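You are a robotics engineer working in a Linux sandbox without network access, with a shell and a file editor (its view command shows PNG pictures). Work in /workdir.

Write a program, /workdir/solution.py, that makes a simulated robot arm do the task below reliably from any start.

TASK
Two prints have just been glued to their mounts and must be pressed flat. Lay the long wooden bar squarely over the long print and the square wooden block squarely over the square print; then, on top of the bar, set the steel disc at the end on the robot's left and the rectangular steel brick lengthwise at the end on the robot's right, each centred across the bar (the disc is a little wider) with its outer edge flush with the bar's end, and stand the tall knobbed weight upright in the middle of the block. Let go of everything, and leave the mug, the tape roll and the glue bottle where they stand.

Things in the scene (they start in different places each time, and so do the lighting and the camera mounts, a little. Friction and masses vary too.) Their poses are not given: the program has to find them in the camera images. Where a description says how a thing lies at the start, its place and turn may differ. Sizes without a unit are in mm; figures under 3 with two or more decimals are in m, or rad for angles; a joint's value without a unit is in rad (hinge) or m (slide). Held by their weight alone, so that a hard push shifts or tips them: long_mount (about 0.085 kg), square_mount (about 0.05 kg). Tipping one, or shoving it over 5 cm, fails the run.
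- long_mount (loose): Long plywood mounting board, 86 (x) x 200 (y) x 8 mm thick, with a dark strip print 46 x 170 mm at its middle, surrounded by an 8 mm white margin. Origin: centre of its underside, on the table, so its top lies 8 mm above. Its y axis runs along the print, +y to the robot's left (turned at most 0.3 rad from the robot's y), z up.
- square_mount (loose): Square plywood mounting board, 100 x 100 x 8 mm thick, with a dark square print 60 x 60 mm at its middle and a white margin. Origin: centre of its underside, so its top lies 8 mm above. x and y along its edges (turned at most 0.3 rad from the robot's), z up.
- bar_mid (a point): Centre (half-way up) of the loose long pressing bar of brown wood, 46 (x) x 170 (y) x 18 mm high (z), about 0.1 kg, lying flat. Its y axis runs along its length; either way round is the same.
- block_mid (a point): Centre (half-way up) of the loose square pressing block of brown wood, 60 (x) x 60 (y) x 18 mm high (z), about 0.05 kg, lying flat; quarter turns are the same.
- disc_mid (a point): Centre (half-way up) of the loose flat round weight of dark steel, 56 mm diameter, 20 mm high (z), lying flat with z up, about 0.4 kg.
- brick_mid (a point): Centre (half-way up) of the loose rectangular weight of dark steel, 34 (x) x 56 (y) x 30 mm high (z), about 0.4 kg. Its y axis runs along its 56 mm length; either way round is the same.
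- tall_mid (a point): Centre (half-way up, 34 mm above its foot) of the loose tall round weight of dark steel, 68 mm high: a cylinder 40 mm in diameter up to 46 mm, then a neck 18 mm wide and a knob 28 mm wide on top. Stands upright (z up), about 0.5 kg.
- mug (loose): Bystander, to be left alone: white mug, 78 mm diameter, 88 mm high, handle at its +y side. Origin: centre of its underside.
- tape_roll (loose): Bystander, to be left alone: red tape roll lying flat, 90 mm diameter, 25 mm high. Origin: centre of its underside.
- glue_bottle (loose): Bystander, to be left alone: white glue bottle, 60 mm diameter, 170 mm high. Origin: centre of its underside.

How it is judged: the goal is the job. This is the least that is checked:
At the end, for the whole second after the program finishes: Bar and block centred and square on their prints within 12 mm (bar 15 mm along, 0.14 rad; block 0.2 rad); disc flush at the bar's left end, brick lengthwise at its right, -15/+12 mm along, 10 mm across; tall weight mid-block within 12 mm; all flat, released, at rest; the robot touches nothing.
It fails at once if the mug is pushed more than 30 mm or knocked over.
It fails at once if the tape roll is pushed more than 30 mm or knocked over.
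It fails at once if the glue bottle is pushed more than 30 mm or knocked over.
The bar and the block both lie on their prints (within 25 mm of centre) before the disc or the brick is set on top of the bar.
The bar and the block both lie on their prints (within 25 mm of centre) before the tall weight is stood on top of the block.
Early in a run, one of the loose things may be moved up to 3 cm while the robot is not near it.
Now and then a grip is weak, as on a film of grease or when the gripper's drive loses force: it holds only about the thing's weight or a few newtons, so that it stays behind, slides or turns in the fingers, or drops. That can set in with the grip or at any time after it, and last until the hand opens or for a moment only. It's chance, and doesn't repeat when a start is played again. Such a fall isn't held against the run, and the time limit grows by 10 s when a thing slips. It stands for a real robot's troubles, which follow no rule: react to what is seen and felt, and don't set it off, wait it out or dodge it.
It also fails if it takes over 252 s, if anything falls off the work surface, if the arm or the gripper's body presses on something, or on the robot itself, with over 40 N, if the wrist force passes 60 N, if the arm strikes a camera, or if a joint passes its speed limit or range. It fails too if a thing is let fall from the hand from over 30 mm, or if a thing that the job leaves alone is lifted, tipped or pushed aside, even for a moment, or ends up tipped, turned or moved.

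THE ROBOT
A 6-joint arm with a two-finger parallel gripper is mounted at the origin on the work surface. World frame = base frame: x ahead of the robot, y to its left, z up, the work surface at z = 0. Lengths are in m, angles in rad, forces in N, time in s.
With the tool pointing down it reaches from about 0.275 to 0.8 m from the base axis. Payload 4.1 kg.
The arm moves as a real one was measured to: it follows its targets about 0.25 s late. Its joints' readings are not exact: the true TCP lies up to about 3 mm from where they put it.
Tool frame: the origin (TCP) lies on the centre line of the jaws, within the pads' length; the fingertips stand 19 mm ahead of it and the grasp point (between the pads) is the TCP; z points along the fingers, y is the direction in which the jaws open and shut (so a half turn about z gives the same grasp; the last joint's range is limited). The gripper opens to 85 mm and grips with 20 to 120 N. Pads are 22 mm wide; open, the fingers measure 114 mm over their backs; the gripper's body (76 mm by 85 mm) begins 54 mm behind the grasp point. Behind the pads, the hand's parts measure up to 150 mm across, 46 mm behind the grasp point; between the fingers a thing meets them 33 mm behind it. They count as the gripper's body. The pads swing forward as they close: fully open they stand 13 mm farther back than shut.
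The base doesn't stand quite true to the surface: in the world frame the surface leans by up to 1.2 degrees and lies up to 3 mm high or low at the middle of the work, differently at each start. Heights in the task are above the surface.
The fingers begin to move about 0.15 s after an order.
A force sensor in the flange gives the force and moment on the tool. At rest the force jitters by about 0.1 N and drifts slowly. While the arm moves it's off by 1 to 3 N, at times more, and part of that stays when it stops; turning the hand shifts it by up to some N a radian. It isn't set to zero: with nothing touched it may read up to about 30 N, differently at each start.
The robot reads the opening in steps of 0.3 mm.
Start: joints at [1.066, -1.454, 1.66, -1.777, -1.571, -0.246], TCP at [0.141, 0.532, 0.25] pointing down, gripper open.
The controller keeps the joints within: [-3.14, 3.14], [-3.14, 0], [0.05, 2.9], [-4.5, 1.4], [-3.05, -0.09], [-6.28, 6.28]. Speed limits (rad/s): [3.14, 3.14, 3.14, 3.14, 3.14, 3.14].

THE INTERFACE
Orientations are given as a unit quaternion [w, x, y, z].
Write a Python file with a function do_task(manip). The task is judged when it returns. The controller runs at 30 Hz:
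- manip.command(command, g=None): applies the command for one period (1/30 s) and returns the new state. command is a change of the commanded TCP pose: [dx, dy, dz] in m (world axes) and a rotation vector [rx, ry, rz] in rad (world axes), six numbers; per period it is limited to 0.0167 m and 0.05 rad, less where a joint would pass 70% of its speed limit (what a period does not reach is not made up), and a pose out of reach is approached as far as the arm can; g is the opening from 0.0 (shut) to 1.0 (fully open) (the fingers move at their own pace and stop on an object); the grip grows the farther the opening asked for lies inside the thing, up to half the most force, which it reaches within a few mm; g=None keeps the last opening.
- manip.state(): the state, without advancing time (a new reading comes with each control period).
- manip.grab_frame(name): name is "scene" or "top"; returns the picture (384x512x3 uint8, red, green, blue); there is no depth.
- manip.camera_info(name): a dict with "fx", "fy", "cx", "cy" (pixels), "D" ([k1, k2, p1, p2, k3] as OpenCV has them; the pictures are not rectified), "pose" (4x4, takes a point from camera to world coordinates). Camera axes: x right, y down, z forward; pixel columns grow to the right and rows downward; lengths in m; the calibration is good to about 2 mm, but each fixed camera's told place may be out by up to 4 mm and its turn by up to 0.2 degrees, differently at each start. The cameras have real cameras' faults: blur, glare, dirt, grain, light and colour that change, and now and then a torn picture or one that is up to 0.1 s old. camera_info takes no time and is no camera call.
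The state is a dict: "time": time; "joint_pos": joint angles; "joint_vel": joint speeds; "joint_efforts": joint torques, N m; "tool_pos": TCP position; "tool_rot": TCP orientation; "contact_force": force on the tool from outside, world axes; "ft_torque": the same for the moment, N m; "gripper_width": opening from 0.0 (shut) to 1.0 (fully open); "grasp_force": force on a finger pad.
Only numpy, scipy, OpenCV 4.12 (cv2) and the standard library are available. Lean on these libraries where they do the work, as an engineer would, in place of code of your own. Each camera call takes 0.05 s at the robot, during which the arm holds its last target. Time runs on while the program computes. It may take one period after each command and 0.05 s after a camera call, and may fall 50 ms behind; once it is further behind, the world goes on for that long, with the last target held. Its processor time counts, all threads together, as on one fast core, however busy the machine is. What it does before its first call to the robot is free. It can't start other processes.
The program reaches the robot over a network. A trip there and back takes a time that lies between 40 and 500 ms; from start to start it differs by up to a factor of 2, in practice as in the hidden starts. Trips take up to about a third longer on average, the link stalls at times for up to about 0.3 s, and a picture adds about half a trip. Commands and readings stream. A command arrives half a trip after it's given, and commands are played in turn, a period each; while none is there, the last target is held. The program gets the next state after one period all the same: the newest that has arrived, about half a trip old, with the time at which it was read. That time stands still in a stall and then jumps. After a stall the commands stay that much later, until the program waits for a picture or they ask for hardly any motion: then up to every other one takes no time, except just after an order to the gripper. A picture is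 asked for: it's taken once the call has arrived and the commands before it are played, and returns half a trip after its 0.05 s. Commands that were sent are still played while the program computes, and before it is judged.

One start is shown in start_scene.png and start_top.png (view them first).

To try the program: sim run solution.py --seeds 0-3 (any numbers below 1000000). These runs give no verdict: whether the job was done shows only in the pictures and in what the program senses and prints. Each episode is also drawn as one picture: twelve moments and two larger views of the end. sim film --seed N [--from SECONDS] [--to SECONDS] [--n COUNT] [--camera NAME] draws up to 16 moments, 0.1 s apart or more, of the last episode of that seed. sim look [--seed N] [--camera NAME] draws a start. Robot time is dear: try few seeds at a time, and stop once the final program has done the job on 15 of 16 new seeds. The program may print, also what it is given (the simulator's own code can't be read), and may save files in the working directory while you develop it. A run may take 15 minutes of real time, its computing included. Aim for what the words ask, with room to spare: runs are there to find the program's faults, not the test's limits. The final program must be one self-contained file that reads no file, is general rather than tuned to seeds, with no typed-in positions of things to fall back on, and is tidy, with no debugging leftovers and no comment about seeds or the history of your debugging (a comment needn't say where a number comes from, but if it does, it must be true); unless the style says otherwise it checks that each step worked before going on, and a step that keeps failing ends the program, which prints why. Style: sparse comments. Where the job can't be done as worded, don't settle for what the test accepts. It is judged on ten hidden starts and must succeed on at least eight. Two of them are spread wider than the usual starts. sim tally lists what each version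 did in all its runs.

```bash
cd /workdir; ls -la; sim --help; nproc; python3 -V
```

View /workdir/start_scene.png

View /workdir/start_top.png

```text
total 428
drwxr-xr-x  3 agent agent   4096 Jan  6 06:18 .
drwxr-xr-x 23 root  root    4096 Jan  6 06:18 ..
drwxr-xr-x  2 agent agent   4096 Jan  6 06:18 pics
-rw-r--r--  1 agent agent 205006 Jan  1  1970 start_scene.png
-rw-r--r--  1 agent agent 215513 Jan  1  1970 start_top.png
usage: sim [-h] {run,look,film,tally} ...

positional arguments:
  {run,look,film,tally}

options:
  -h, --help            show this help message and exit
4
Python 3.13.15
```

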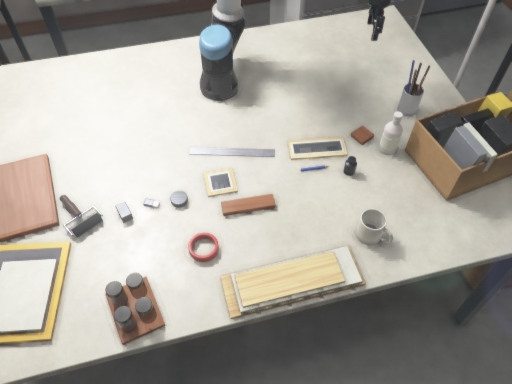

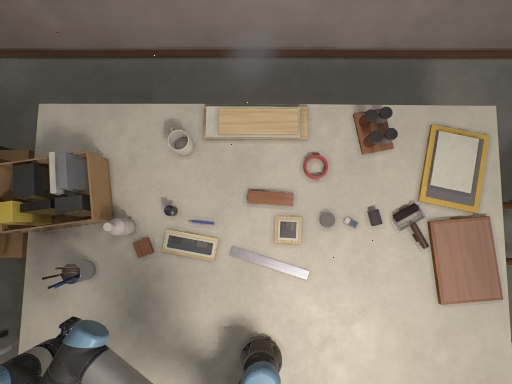

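```bash
cd /workdir; for c in run look film tally; do sim $c --help; done; ls pics; sim look --seed 1; ls pics; python3 -c "import cv2,scipy,numpy;print(cv2.__version__,scipy.__version__,numpy.__version__)"; pip list 2>/dev/null
```

```text
usage: sim run [-h] [--seeds SEEDS] [--film] program

positional arguments:
  program

options:
  -h, --help     show this help message and exit
  --seeds SEEDS
  --film
usage: sim look [-h] [--seed SEED] [--camera CAMERA]

options:
  -h, --help       show this help message and exit
  --seed SEED
  --camera CAMERA
usage: sim film [-h] [--seed SEED] [--from START] [--to STOP] [--n N]
                [--camera CAMERA]

options:
  -h, --help       show this help message and exit
  --seed SEED
  --from START
  --to STOP
  --n N
  --camera CAMERA
usage: sim tally [-h] [program]

positional arguments:
  program

options:
  -h, --help  show this help message and exit
picture: /workdir/pics/look_1.png
look_1.png
4.12.0 1.16.1 2.3.5
```

View /workdir/pics/look_1.png

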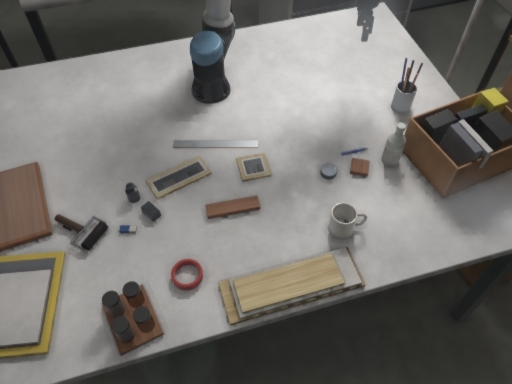

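```bash
cd /workdir; mkdir -p data; cat > probe.py <<'E'
import numpy as np, pickle, os, time
def do_task(m):
    d={'info':{n:m.camera_info(n) for n in('top','scene')},'top':[],'scene':[],'st':[m.state()]}
    for i in range(5):
        for n in('top','scene'):
            d[n].append(m.grab_frame(n)); d['st'].append(m.state())
    k=len(os.listdir('data'))
    print(k,[round(s['time'],2) for s in d['st']])
    if k==0: print(d['info'],d['st'][0])
    pickle.dump(d,open('data/p_%d_%d.pkl'%(k,int(d['top'][0].sum())),'wb'))
E
time sim run probe.py --seeds 0-7; ls data pics
```

```text
seed 0: ran (8.32 s)
  peaks (forces smoothed over 0.04 s; joint_speed as a share of its limit): {'wrist_N': 0.03, 'joint_speed': 0.0}
  printed:
    3 [0.0, 0.49, 1.24, 1.88, 2.59, 3.26, 3.92, 4.71, 5.32, 6.08, 6.75]
seed 1: ran (8.18 s)
  peaks (forces smoothed over 0.04 s; joint_speed as a share of its limit): {'wrist_N': 0.03, 'joint_speed': 0.0}
  printed:
    2 [0.0, 0.47, 1.19, 1.88, 2.57, 3.19, 3.83, 4.54, 5.21, 5.98, 6.69]
seed 2: ran (6.69 s)
  peaks (forces smoothed over 0.04 s; joint_speed as a share of its limit): {'wrist_N': 0.02, 'joint_speed': 0.0}
  printed:
    0 [0.0, 0.34, 0.87, 1.38, 2.01, 2.53, 3.12, 3.64, 4.17, 4.61, 5.22]
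    {'top': {'fx': 314.88800000000003, 'fy': 314.472, 'cx': 253.708, 'cy': 192.716, 'D': array([-0.04968,  0.05976, -0.0006 ,  0.00123, -0.02101]), 'pose': array([[ 0.01481246, -0.99382483,  0.10996726,  0.45489753],
           [-0.99980522, -0.01615593, -0.011336  ,  0.02373671],
           [ 0.01304263, -0.10977793, -0.99387056,  1.21181629],
           [ 0.        ,  0.        ,  0.        ,  1.        ]])}, 'scene': {'fx': 481.12, 'fy': 481.12, 'cx': 261.82, 'cy': 194.22, 'D': array([0.0317, 0.    , 0.    , 0.    , 0.    ]), 'pose': array([[ 2.65115384e-01,  7.87125566e-01, -5.56908590e-01,
             1.43910148e+00],
           [ 9.64216136e-01, -2.15801738e-01,  1.54002771e-01,
            -2.25219827e-01],
           [ 1.03767726e-03, -5.77808752e-01, -8.16171532e-01,
             1.29337800e+00],
           [ 0.00000000e+00,  0.00000000e+00,  0.00000000e+00,
             1.00000000e+00]])}} {'time': 0.0, 'joint_pos': array([ 1.0659  , -1.4535  ,  1.660008, -1.777296, -1.5708  , -0.246096]), 'joint_vel': array([-0.00062923, -0.00137809,  0.00218428,  0.00119927,  0.00192667,
           -0.00245899]), 'joint_efforts': array([ 1.44821160e-01, -2.83247383e+01, -2.26055422e+01, -2.53441218e+00,
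           -1.43158194e-02, -2.88288784e-02]), 'tool_pos': array([0.14073798, 0.53166741, 0.25030186]), 'tool_rot': array([ 3.34365303e-06,  7.92439592e-01,  6.09950402e-01, -3.08657928e-06]), 'contact_force': array([ -0.3245885 ,  -2.68625973, -11.25418485]), 'ft_torque': array([ 0.08041532,  0.16004744, -0.0397492 ]), 'grasp_force': 0.0, 'gripper_width': 1.0004683840749415}
seed 3: ran (7.79 s)
  peaks (forces smoothed over 0.04 s; joint_speed as a share of its limit): {'wrist_N': 0.03, 'joint_speed': 0.0}
  printed:
    1 [0.0, 0.47, 1.09, 1.68, 2.38, 3.0, 3.64, 4.28, 4.89, 5.63, 6.29]
seed 4: ran (6.9 s)
  peaks (forces smoothed over 0.04 s; joint_speed as a share of its limit): {'wrist_N': 0.03, 'joint_speed': 0.0}
  printed:
    5 [0.0, 0.35, 1.01, 1.59, 2.1, 2.67, 3.17, 3.77, 4.38, 4.94, 5.43]
seed 5: ran (6.17 s)
  peaks (forces smoothed over 0.04 s; joint_speed as a share of its limit): {'wrist_N': 0.02, 'joint_speed': 0.0}
  printed:
    4 [0.0, 0.46, 0.94, 1.4, 1.83, 2.27, 2.79, 3.28, 3.77, 4.27, 4.74]
seed 6: ran (6.32 s)
  peaks (forces smoothed over 0.04 s; joint_speed as a share of its limit): {'wrist_N': 0.02, 'joint_speed': 0.0}
  printed:
    6 [0.0, 0.33, 0.86, 1.51, 1.98, 2.44, 2.88, 3.41, 3.89, 4.38, 4.88]
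seed 7: ran (7.22 s)
  peaks (forces smoothed over 0.04 s; joint_speed as a share of its limit): {'wrist_N': 0.02, 'joint_speed': 0.0}
  printed:
    7 [0.0, 0.5, 1.05, 1.62, 2.15, 2.77, 3.36, 3.94, 4.49, 5.03, 5.72]
8 run
data:
p_0_56986842.pkl
p_1_65027140.pkl
p_2_73822665.pkl
p_3_70305020.pkl
p_4_78661841.pkl
p_5_63721304.pkl
p_6_64713537.pkl
p_7_63826072.pkl

pics:
look_1.png

real	1m13.019s
user	0m0.051s
sys	0m0.037s
```

```bash
cd /workdir; cat > util.py <<'E'
import numpy as np, cv2, pickle, glob
def load(k): return pickle.load(open(glob.glob('data/p_%d_*'%k)[0],'rb'))
def proj(info,P):
    T=np.linalg.inv(info['pose']); K=np.array([[info['fx'],0,info['cx']],[0,info['fy'],info['cy']],[0,0,1]])
    Q=P.reshape(-1,3)@T[:3,:3].T+T[:3,3]
    x=Q[:,0]/Q[:,2];y=Q[:,1]/Q[:,2];k1,k2,p1,p2,k3=info['D'];r=x*x+y*y
    f=1+r*(k1+r*(k2+r*k3))
    u=x*f+2*p1*x*y+p2*(r+2*x*x);v=y*f+p1*(r+2*y*y)+2*p2*x*y
    return np.stack([u*K[0,0]+K[0,2],v*K[1,1]+K[1,2]],-1).reshape(P.shape[:-1]+(2,))
def ortho(img,info,z=0.01,res=0.001,xr=(0.85,0.2),yr=(0.65,-0.65)):
    X,Y=np.meshgrid(np.arange(xr[0],xr[1],-res),np.arange(yr[0],yr[1],-res),indexing='ij')
    uv=proj(info,np.stack([X,Y,X*0+z],-1)).astype(np.float32)
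    return cv2.remap(img,uv[...,0],uv[...,1],cv2.INTER_CUBIC)
E
python3 - <<'E'
from util import *
for k in range(8):
    d=load(k)
    o=[ortho(np.median(d[n],0).astype(np.uint8),d['info'][n]) for n in('top','scene')]
    cv2.imwrite('pics/o%d.png'%k,np.vstack(o)[...,::-1])
    print(k,d['info']['top']['pose'][:3,3],d['info']['scene']['pose'][:3,3],[f.mean().round(1) for f in d['top']])
E
```

View /workdir/pics/o0.png

View /workdir/pics/o1.png

View /workdir/pics/o2.png

```text
0 [0.45489753 0.02373671 1.21181629] [ 1.43910148 -0.22521983  1.293378  ] [np.float64(96.6), np.float64(97.6), np.float64(100.2), np.float64(96.9), np.float64(96.6)]
1 [0.44837338 0.01665925 1.20936567] [ 1.41638198 -0.23065306  1.30854206] [np.float64(110.2), np.float64(110.4), np.float64(110.3), np.float64(110.3), np.float64(110.3)]
2 [0.46954239 0.02397334 1.21137646] [ 1.44654975 -0.23242426  1.25588829] [np.float64(125.2), np.float64(129.3), np.float64(127.6), np.float64(128.2), np.float64(126.7)]
3 [ 4.64929823e-01 -4.13890405e-04  1.18949977e+00] [ 1.4241725  -0.22636641  1.3061774 ] [np.float64(119.2), np.float64(116.5), np.float64(118.4), np.float64(118.4), np.float64(118.2)]
4 [0.45884615 0.01450968 1.20018638] [ 1.42956421 -0.24745751  1.28756413] [np.float64(133.4), np.float64(134.3), np.float64(129.4), np.float64(134.9), np.float64(133.4)]
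5 [0.46443058 0.01412582 1.21826134] [ 1.45517814 -0.19291418  1.28677432] [np.float64(108.0), np.float64(111.5), np.float64(109.1), np.float64(108.0), np.float64(108.3)]
6 [0.50361275 0.00445662 1.2054075 ] [ 1.44334972 -0.22379467  1.28862129] [np.float64(109.7), np.float64(107.2), np.float64(108.0), np.float64(107.9), np.float64(109.0)]
7 [ 0.43560693 -0.00510201  1.19299118] [ 1.40657604 -0.25129185  1.27369218] [np.float64(108.2), np.float64(108.2), np.float64(107.9), np.float64(108.4), np.float64(108.3)]
```

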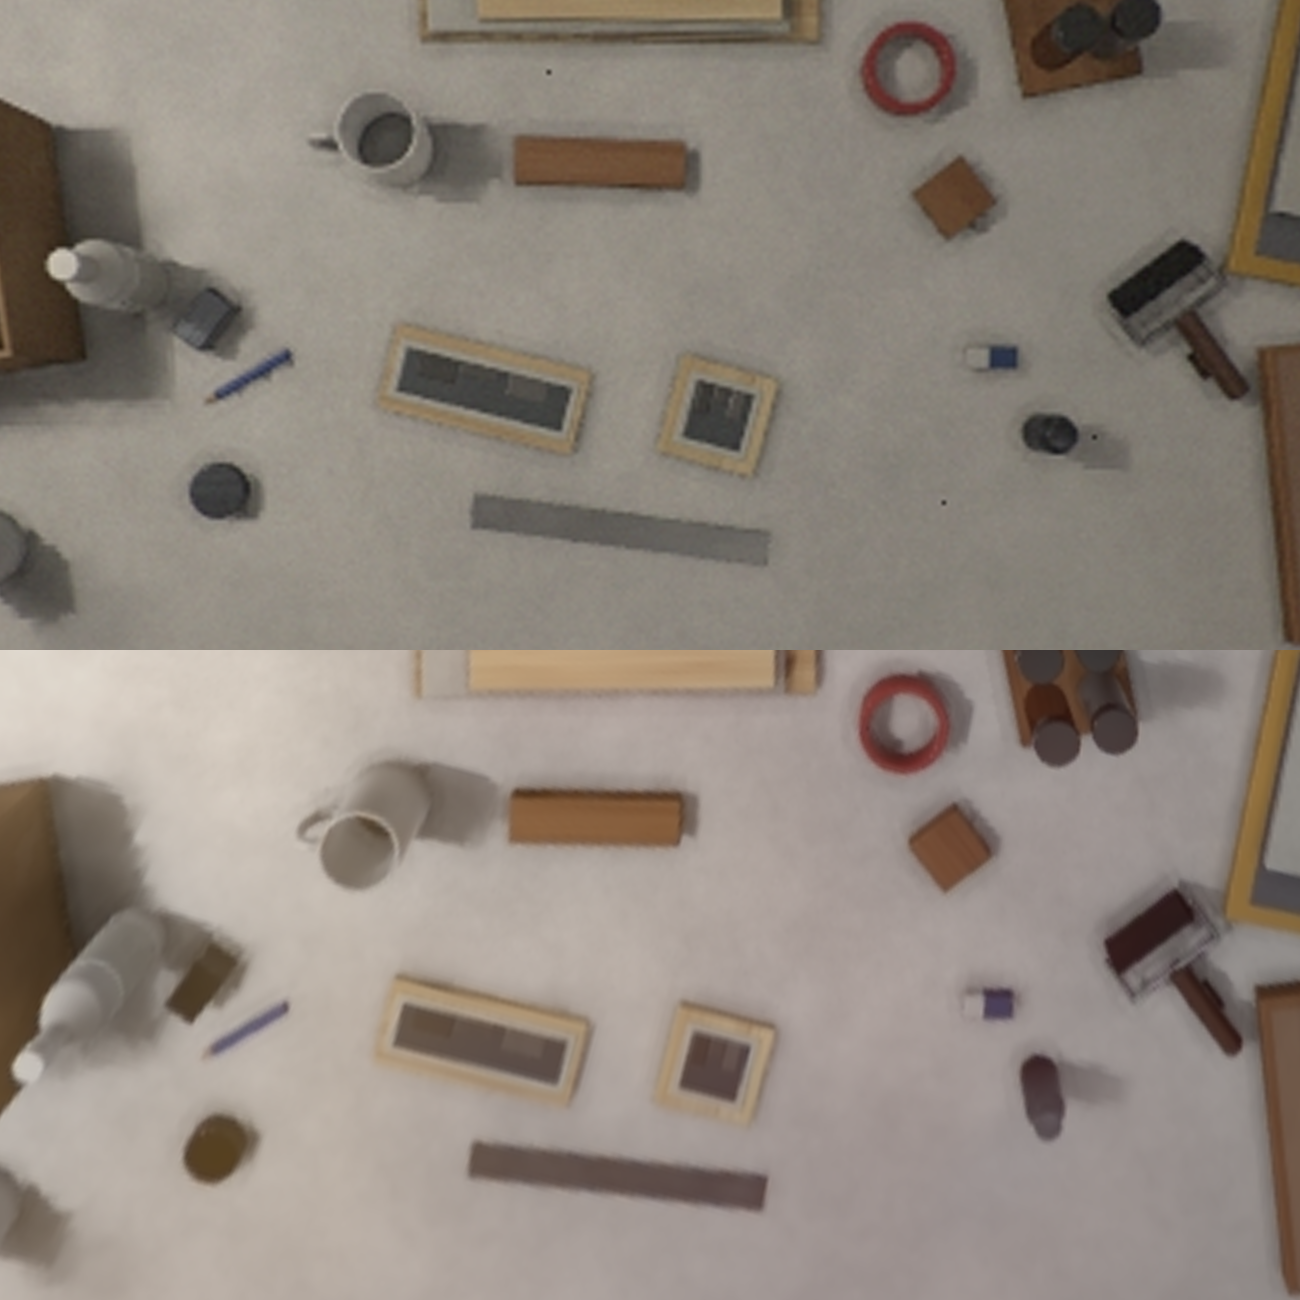

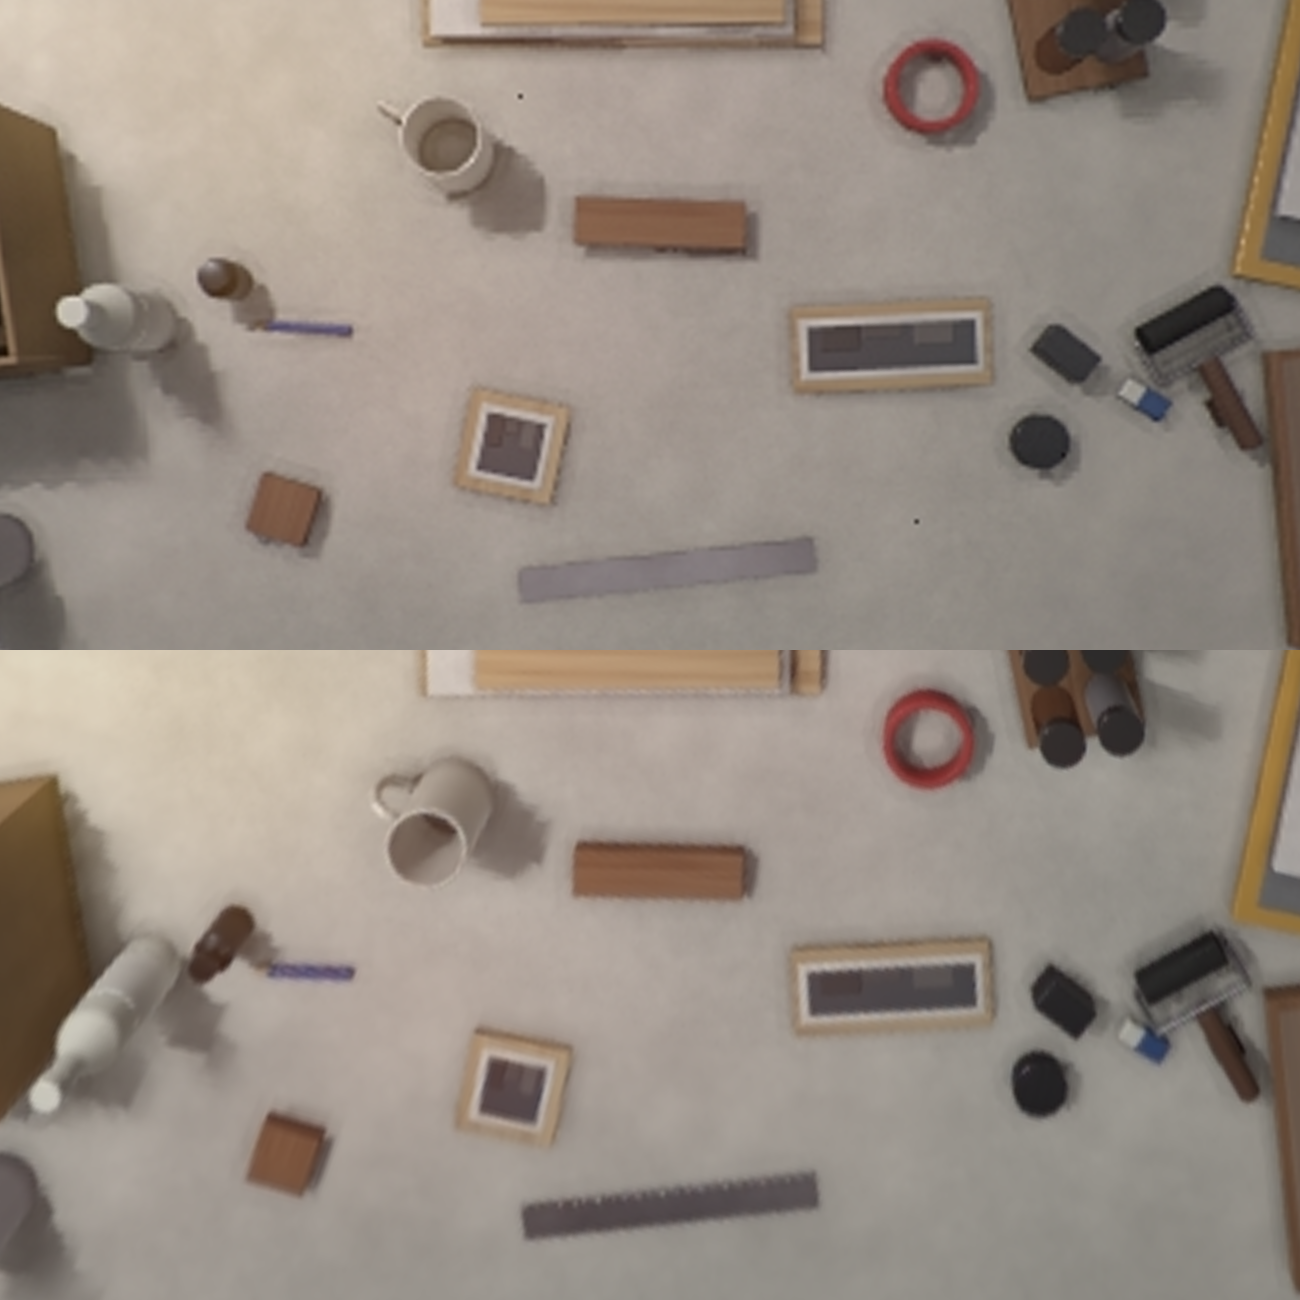

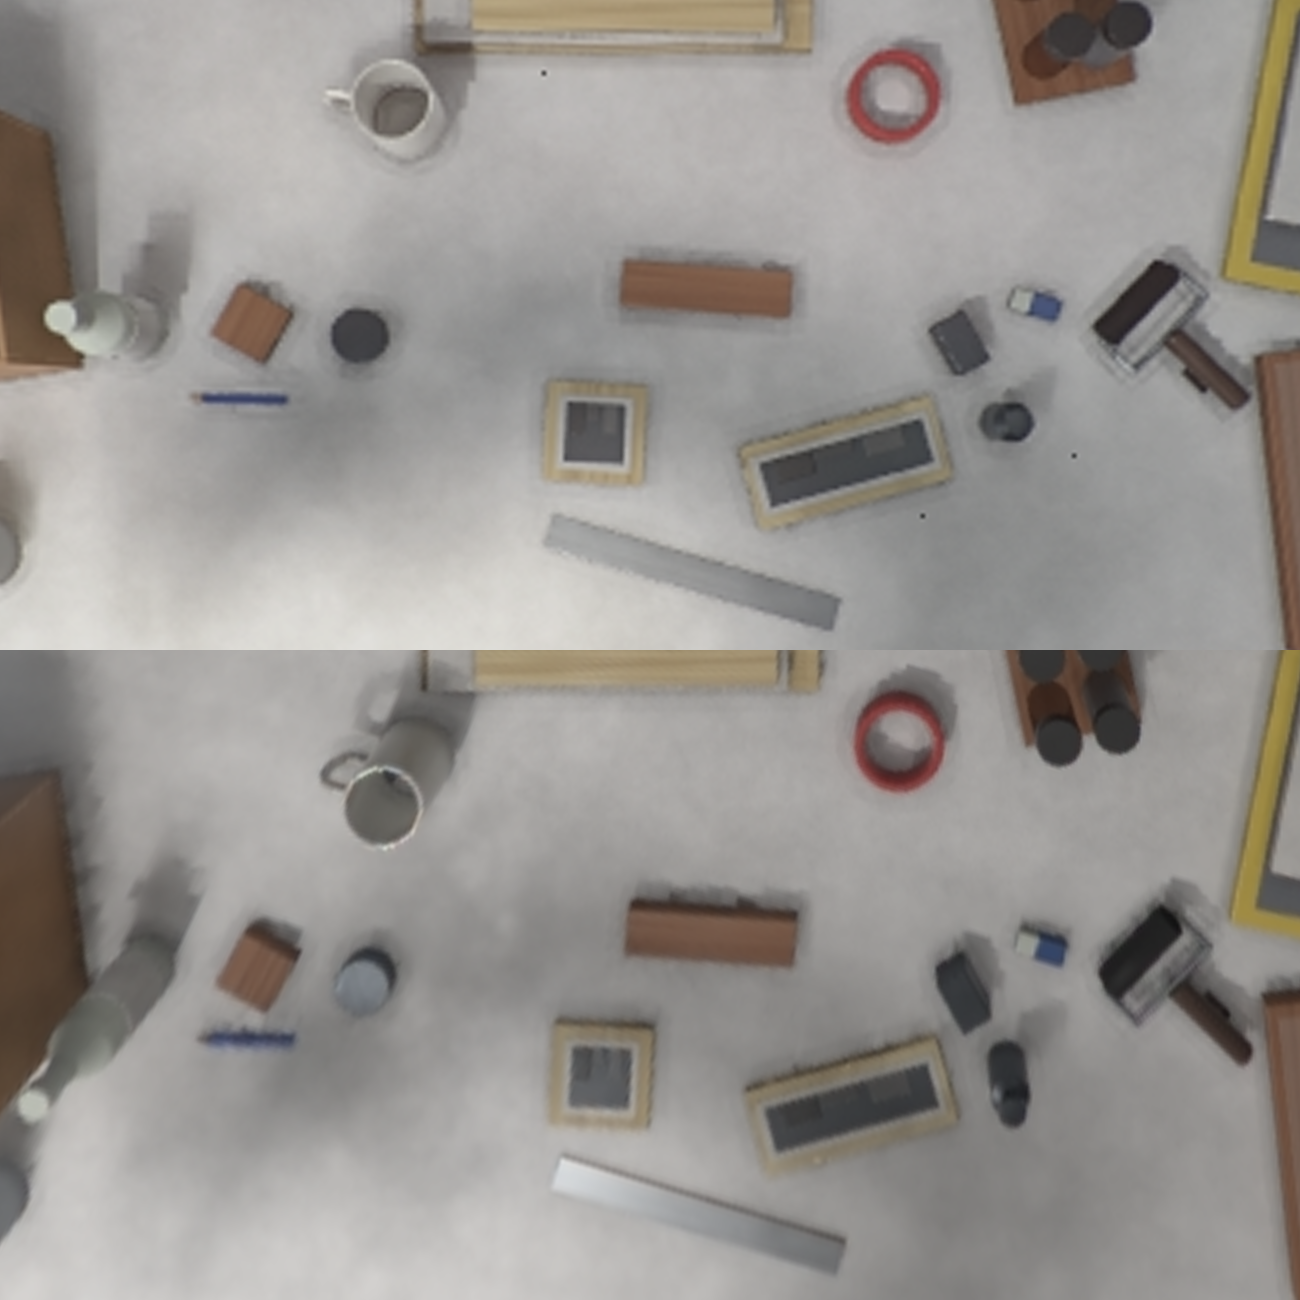

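```bash
cd /workdir; python3 - <<'E'
import cv2,numpy as np
I=[cv2.resize(cv2.imread('pics/o%d.png'%k),None,fx=.7,fy=.7,interpolation=cv2.INTER_AREA) for k in range(3,8)]
cv2.imwrite('pics/a.png',np.hstack(I[:2]));cv2.imwrite('pics/b.png',np.hstack(I[2:4]));cv2.imwrite('pics/c.png',I[4])
E
```

View /workdir/pics/a.png

View /workdir/pics/b.png

View /workdir/pics/c.png

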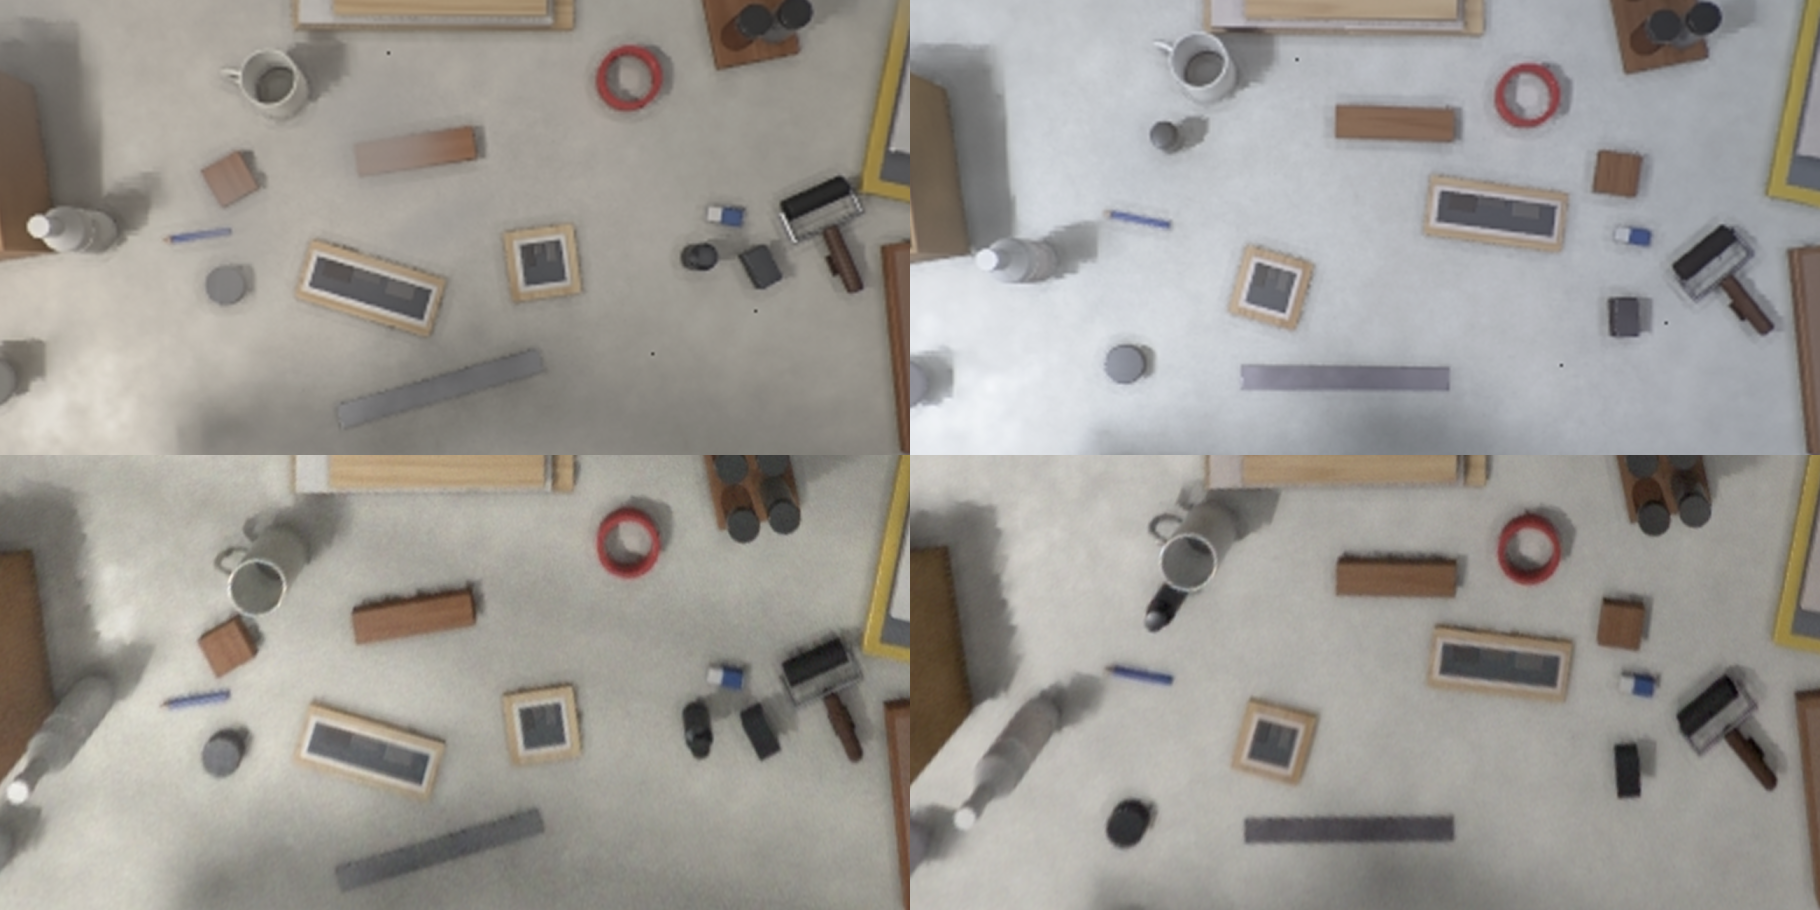

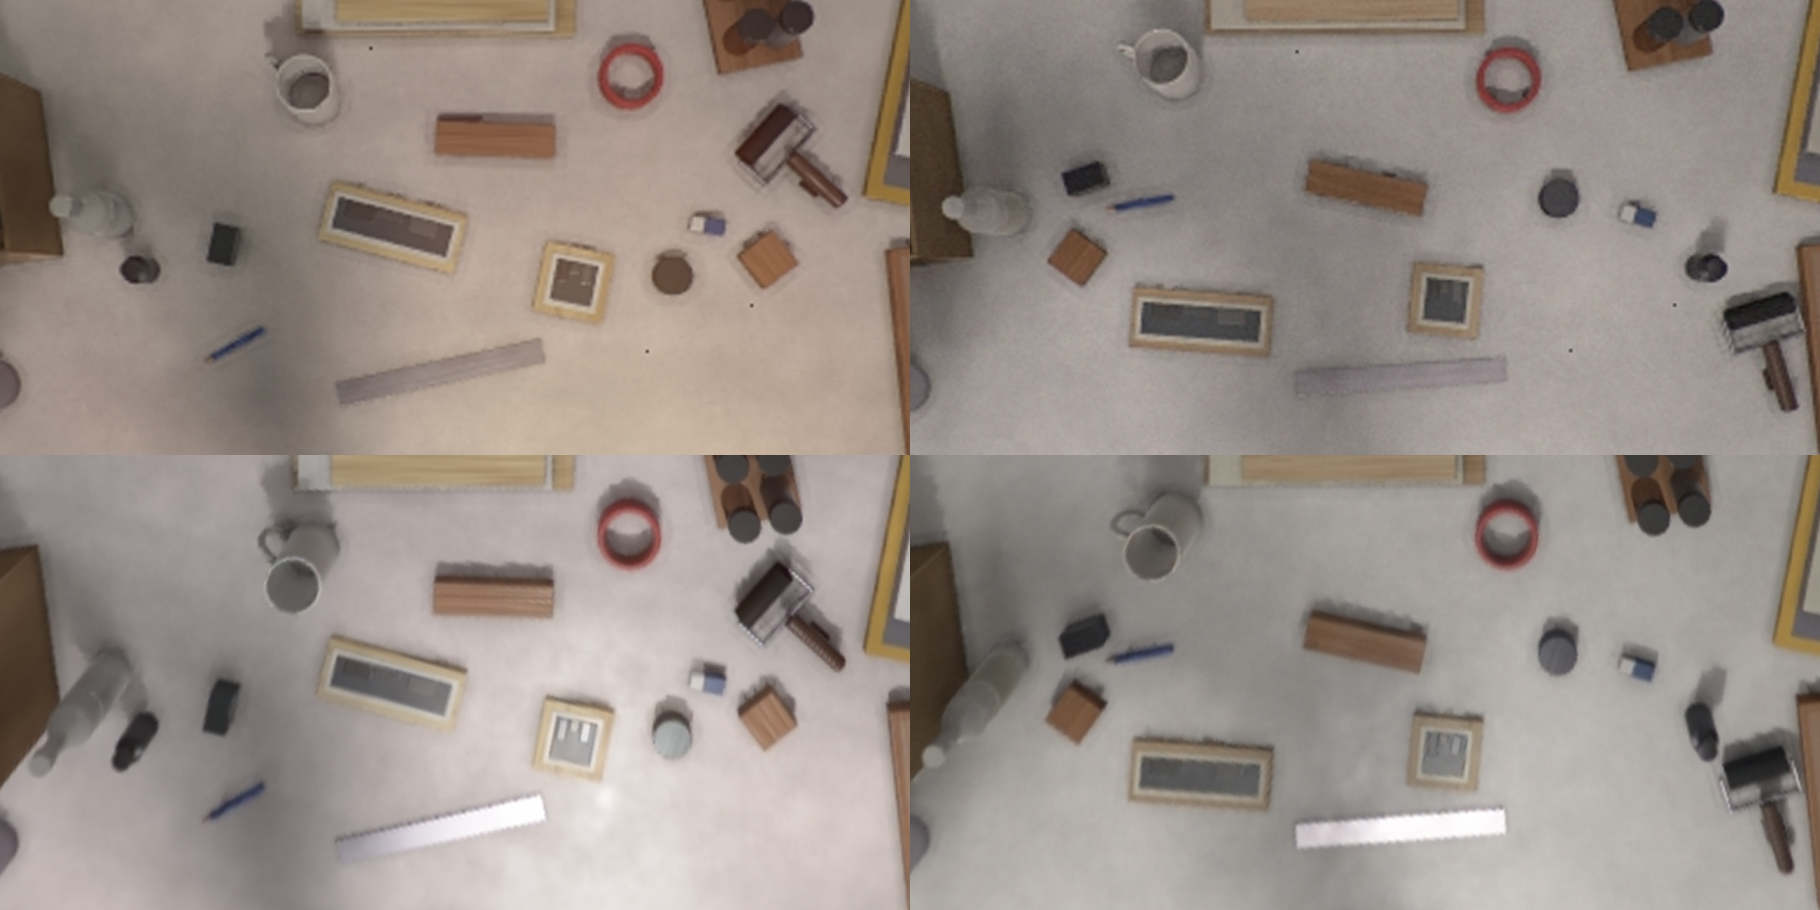

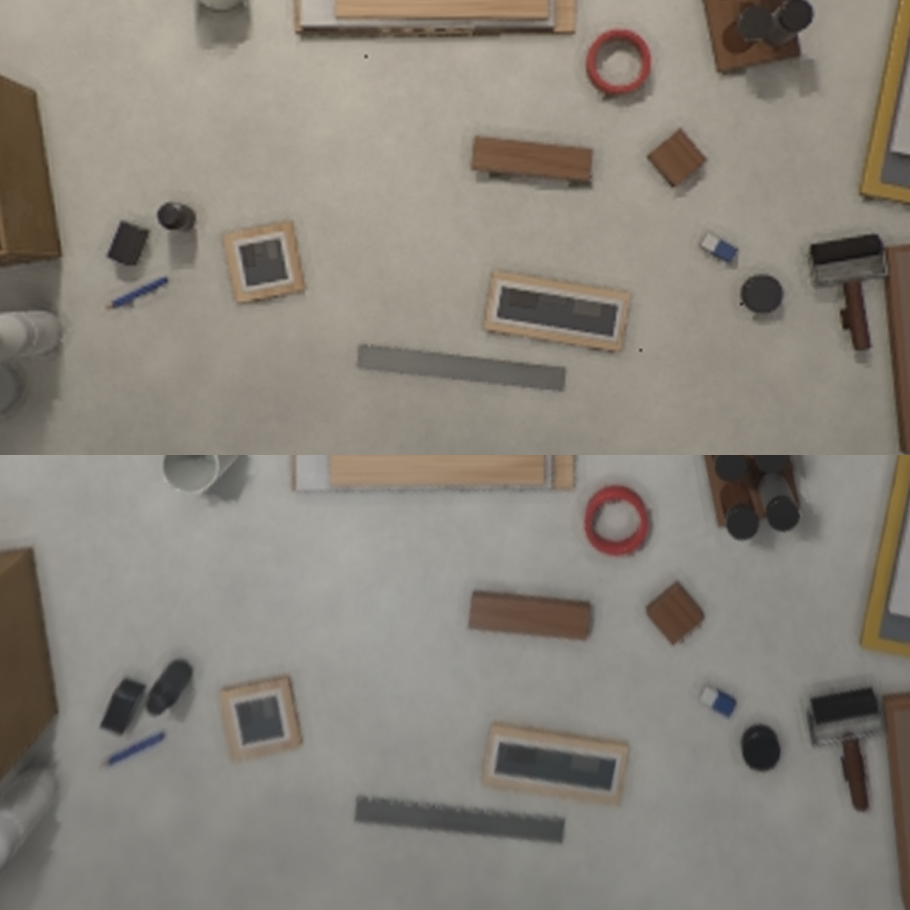

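```bash
cd /workdir; (for s in $(seq 100 139); do sim look --seed $s --camera top >/dev/null; mv pics/look_$s*.png data/lt_$s.png; sim look --seed $s --camera scene >/dev/null; mv pics/look_$s*.png data/ls_$s.png; done) > look.log 2>&1 &
python3 - <<'E'
from util import *
rows=[]
for k,P in [(1,(0.53,0.47)),(5,(0.5,0.47)),(0,(0.47,-0.42))]:
    d=load(k);r=[]
    for n in('top','scene'):
        im=np.mean(d[n],0).astype(np.uint8);u,v=proj(d['info'][n],np.array([[*P,0.05]]))[0].astype(int)
        r.append(cv2.resize(im[v-35:v+35,u-50:u+50],None,fx=7,fy=7,interpolation=cv2.INTER_CUBIC))
    rows.append(np.hstack(r))
cv2.imwrite('pics/a.png',np.vstack(rows)[...,::-1])
for k in range(8):
    d=load(k);print({n:[d['info'][n][q] for q in('fx','cx','cy')] for n in d['info']})
E
```

View /workdir/pics/a.png

```text
{'top': [314.88800000000003, 253.708, 192.716], 'scene': [481.12, 261.82, 194.22]}
{'top': [314.88800000000003, 253.708, 192.716], 'scene': [481.12, 261.82, 194.22]}
{'top': [314.88800000000003, 253.708, 192.716], 'scene': [481.12, 261.82, 194.22]}
{'top': [314.88800000000003, 253.708, 192.716], 'scene': [481.12, 261.82, 194.22]}
{'top': [314.88800000000003, 253.708, 192.716], 'scene': [481.12, 261.82, 194.22]}
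{'top': [314.88800000000003, 253.708, 192.716], 'scene': [481.12, 261.82, 194.22]}
{'top': [314.88800000000003, 253.708, 192.716], 'scene': [481.12, 261.82, 194.22]}
{'top': [314.88800000000003, 253.708, 192.716], 'scene': [481.12, 261.82, 194.22]}
```

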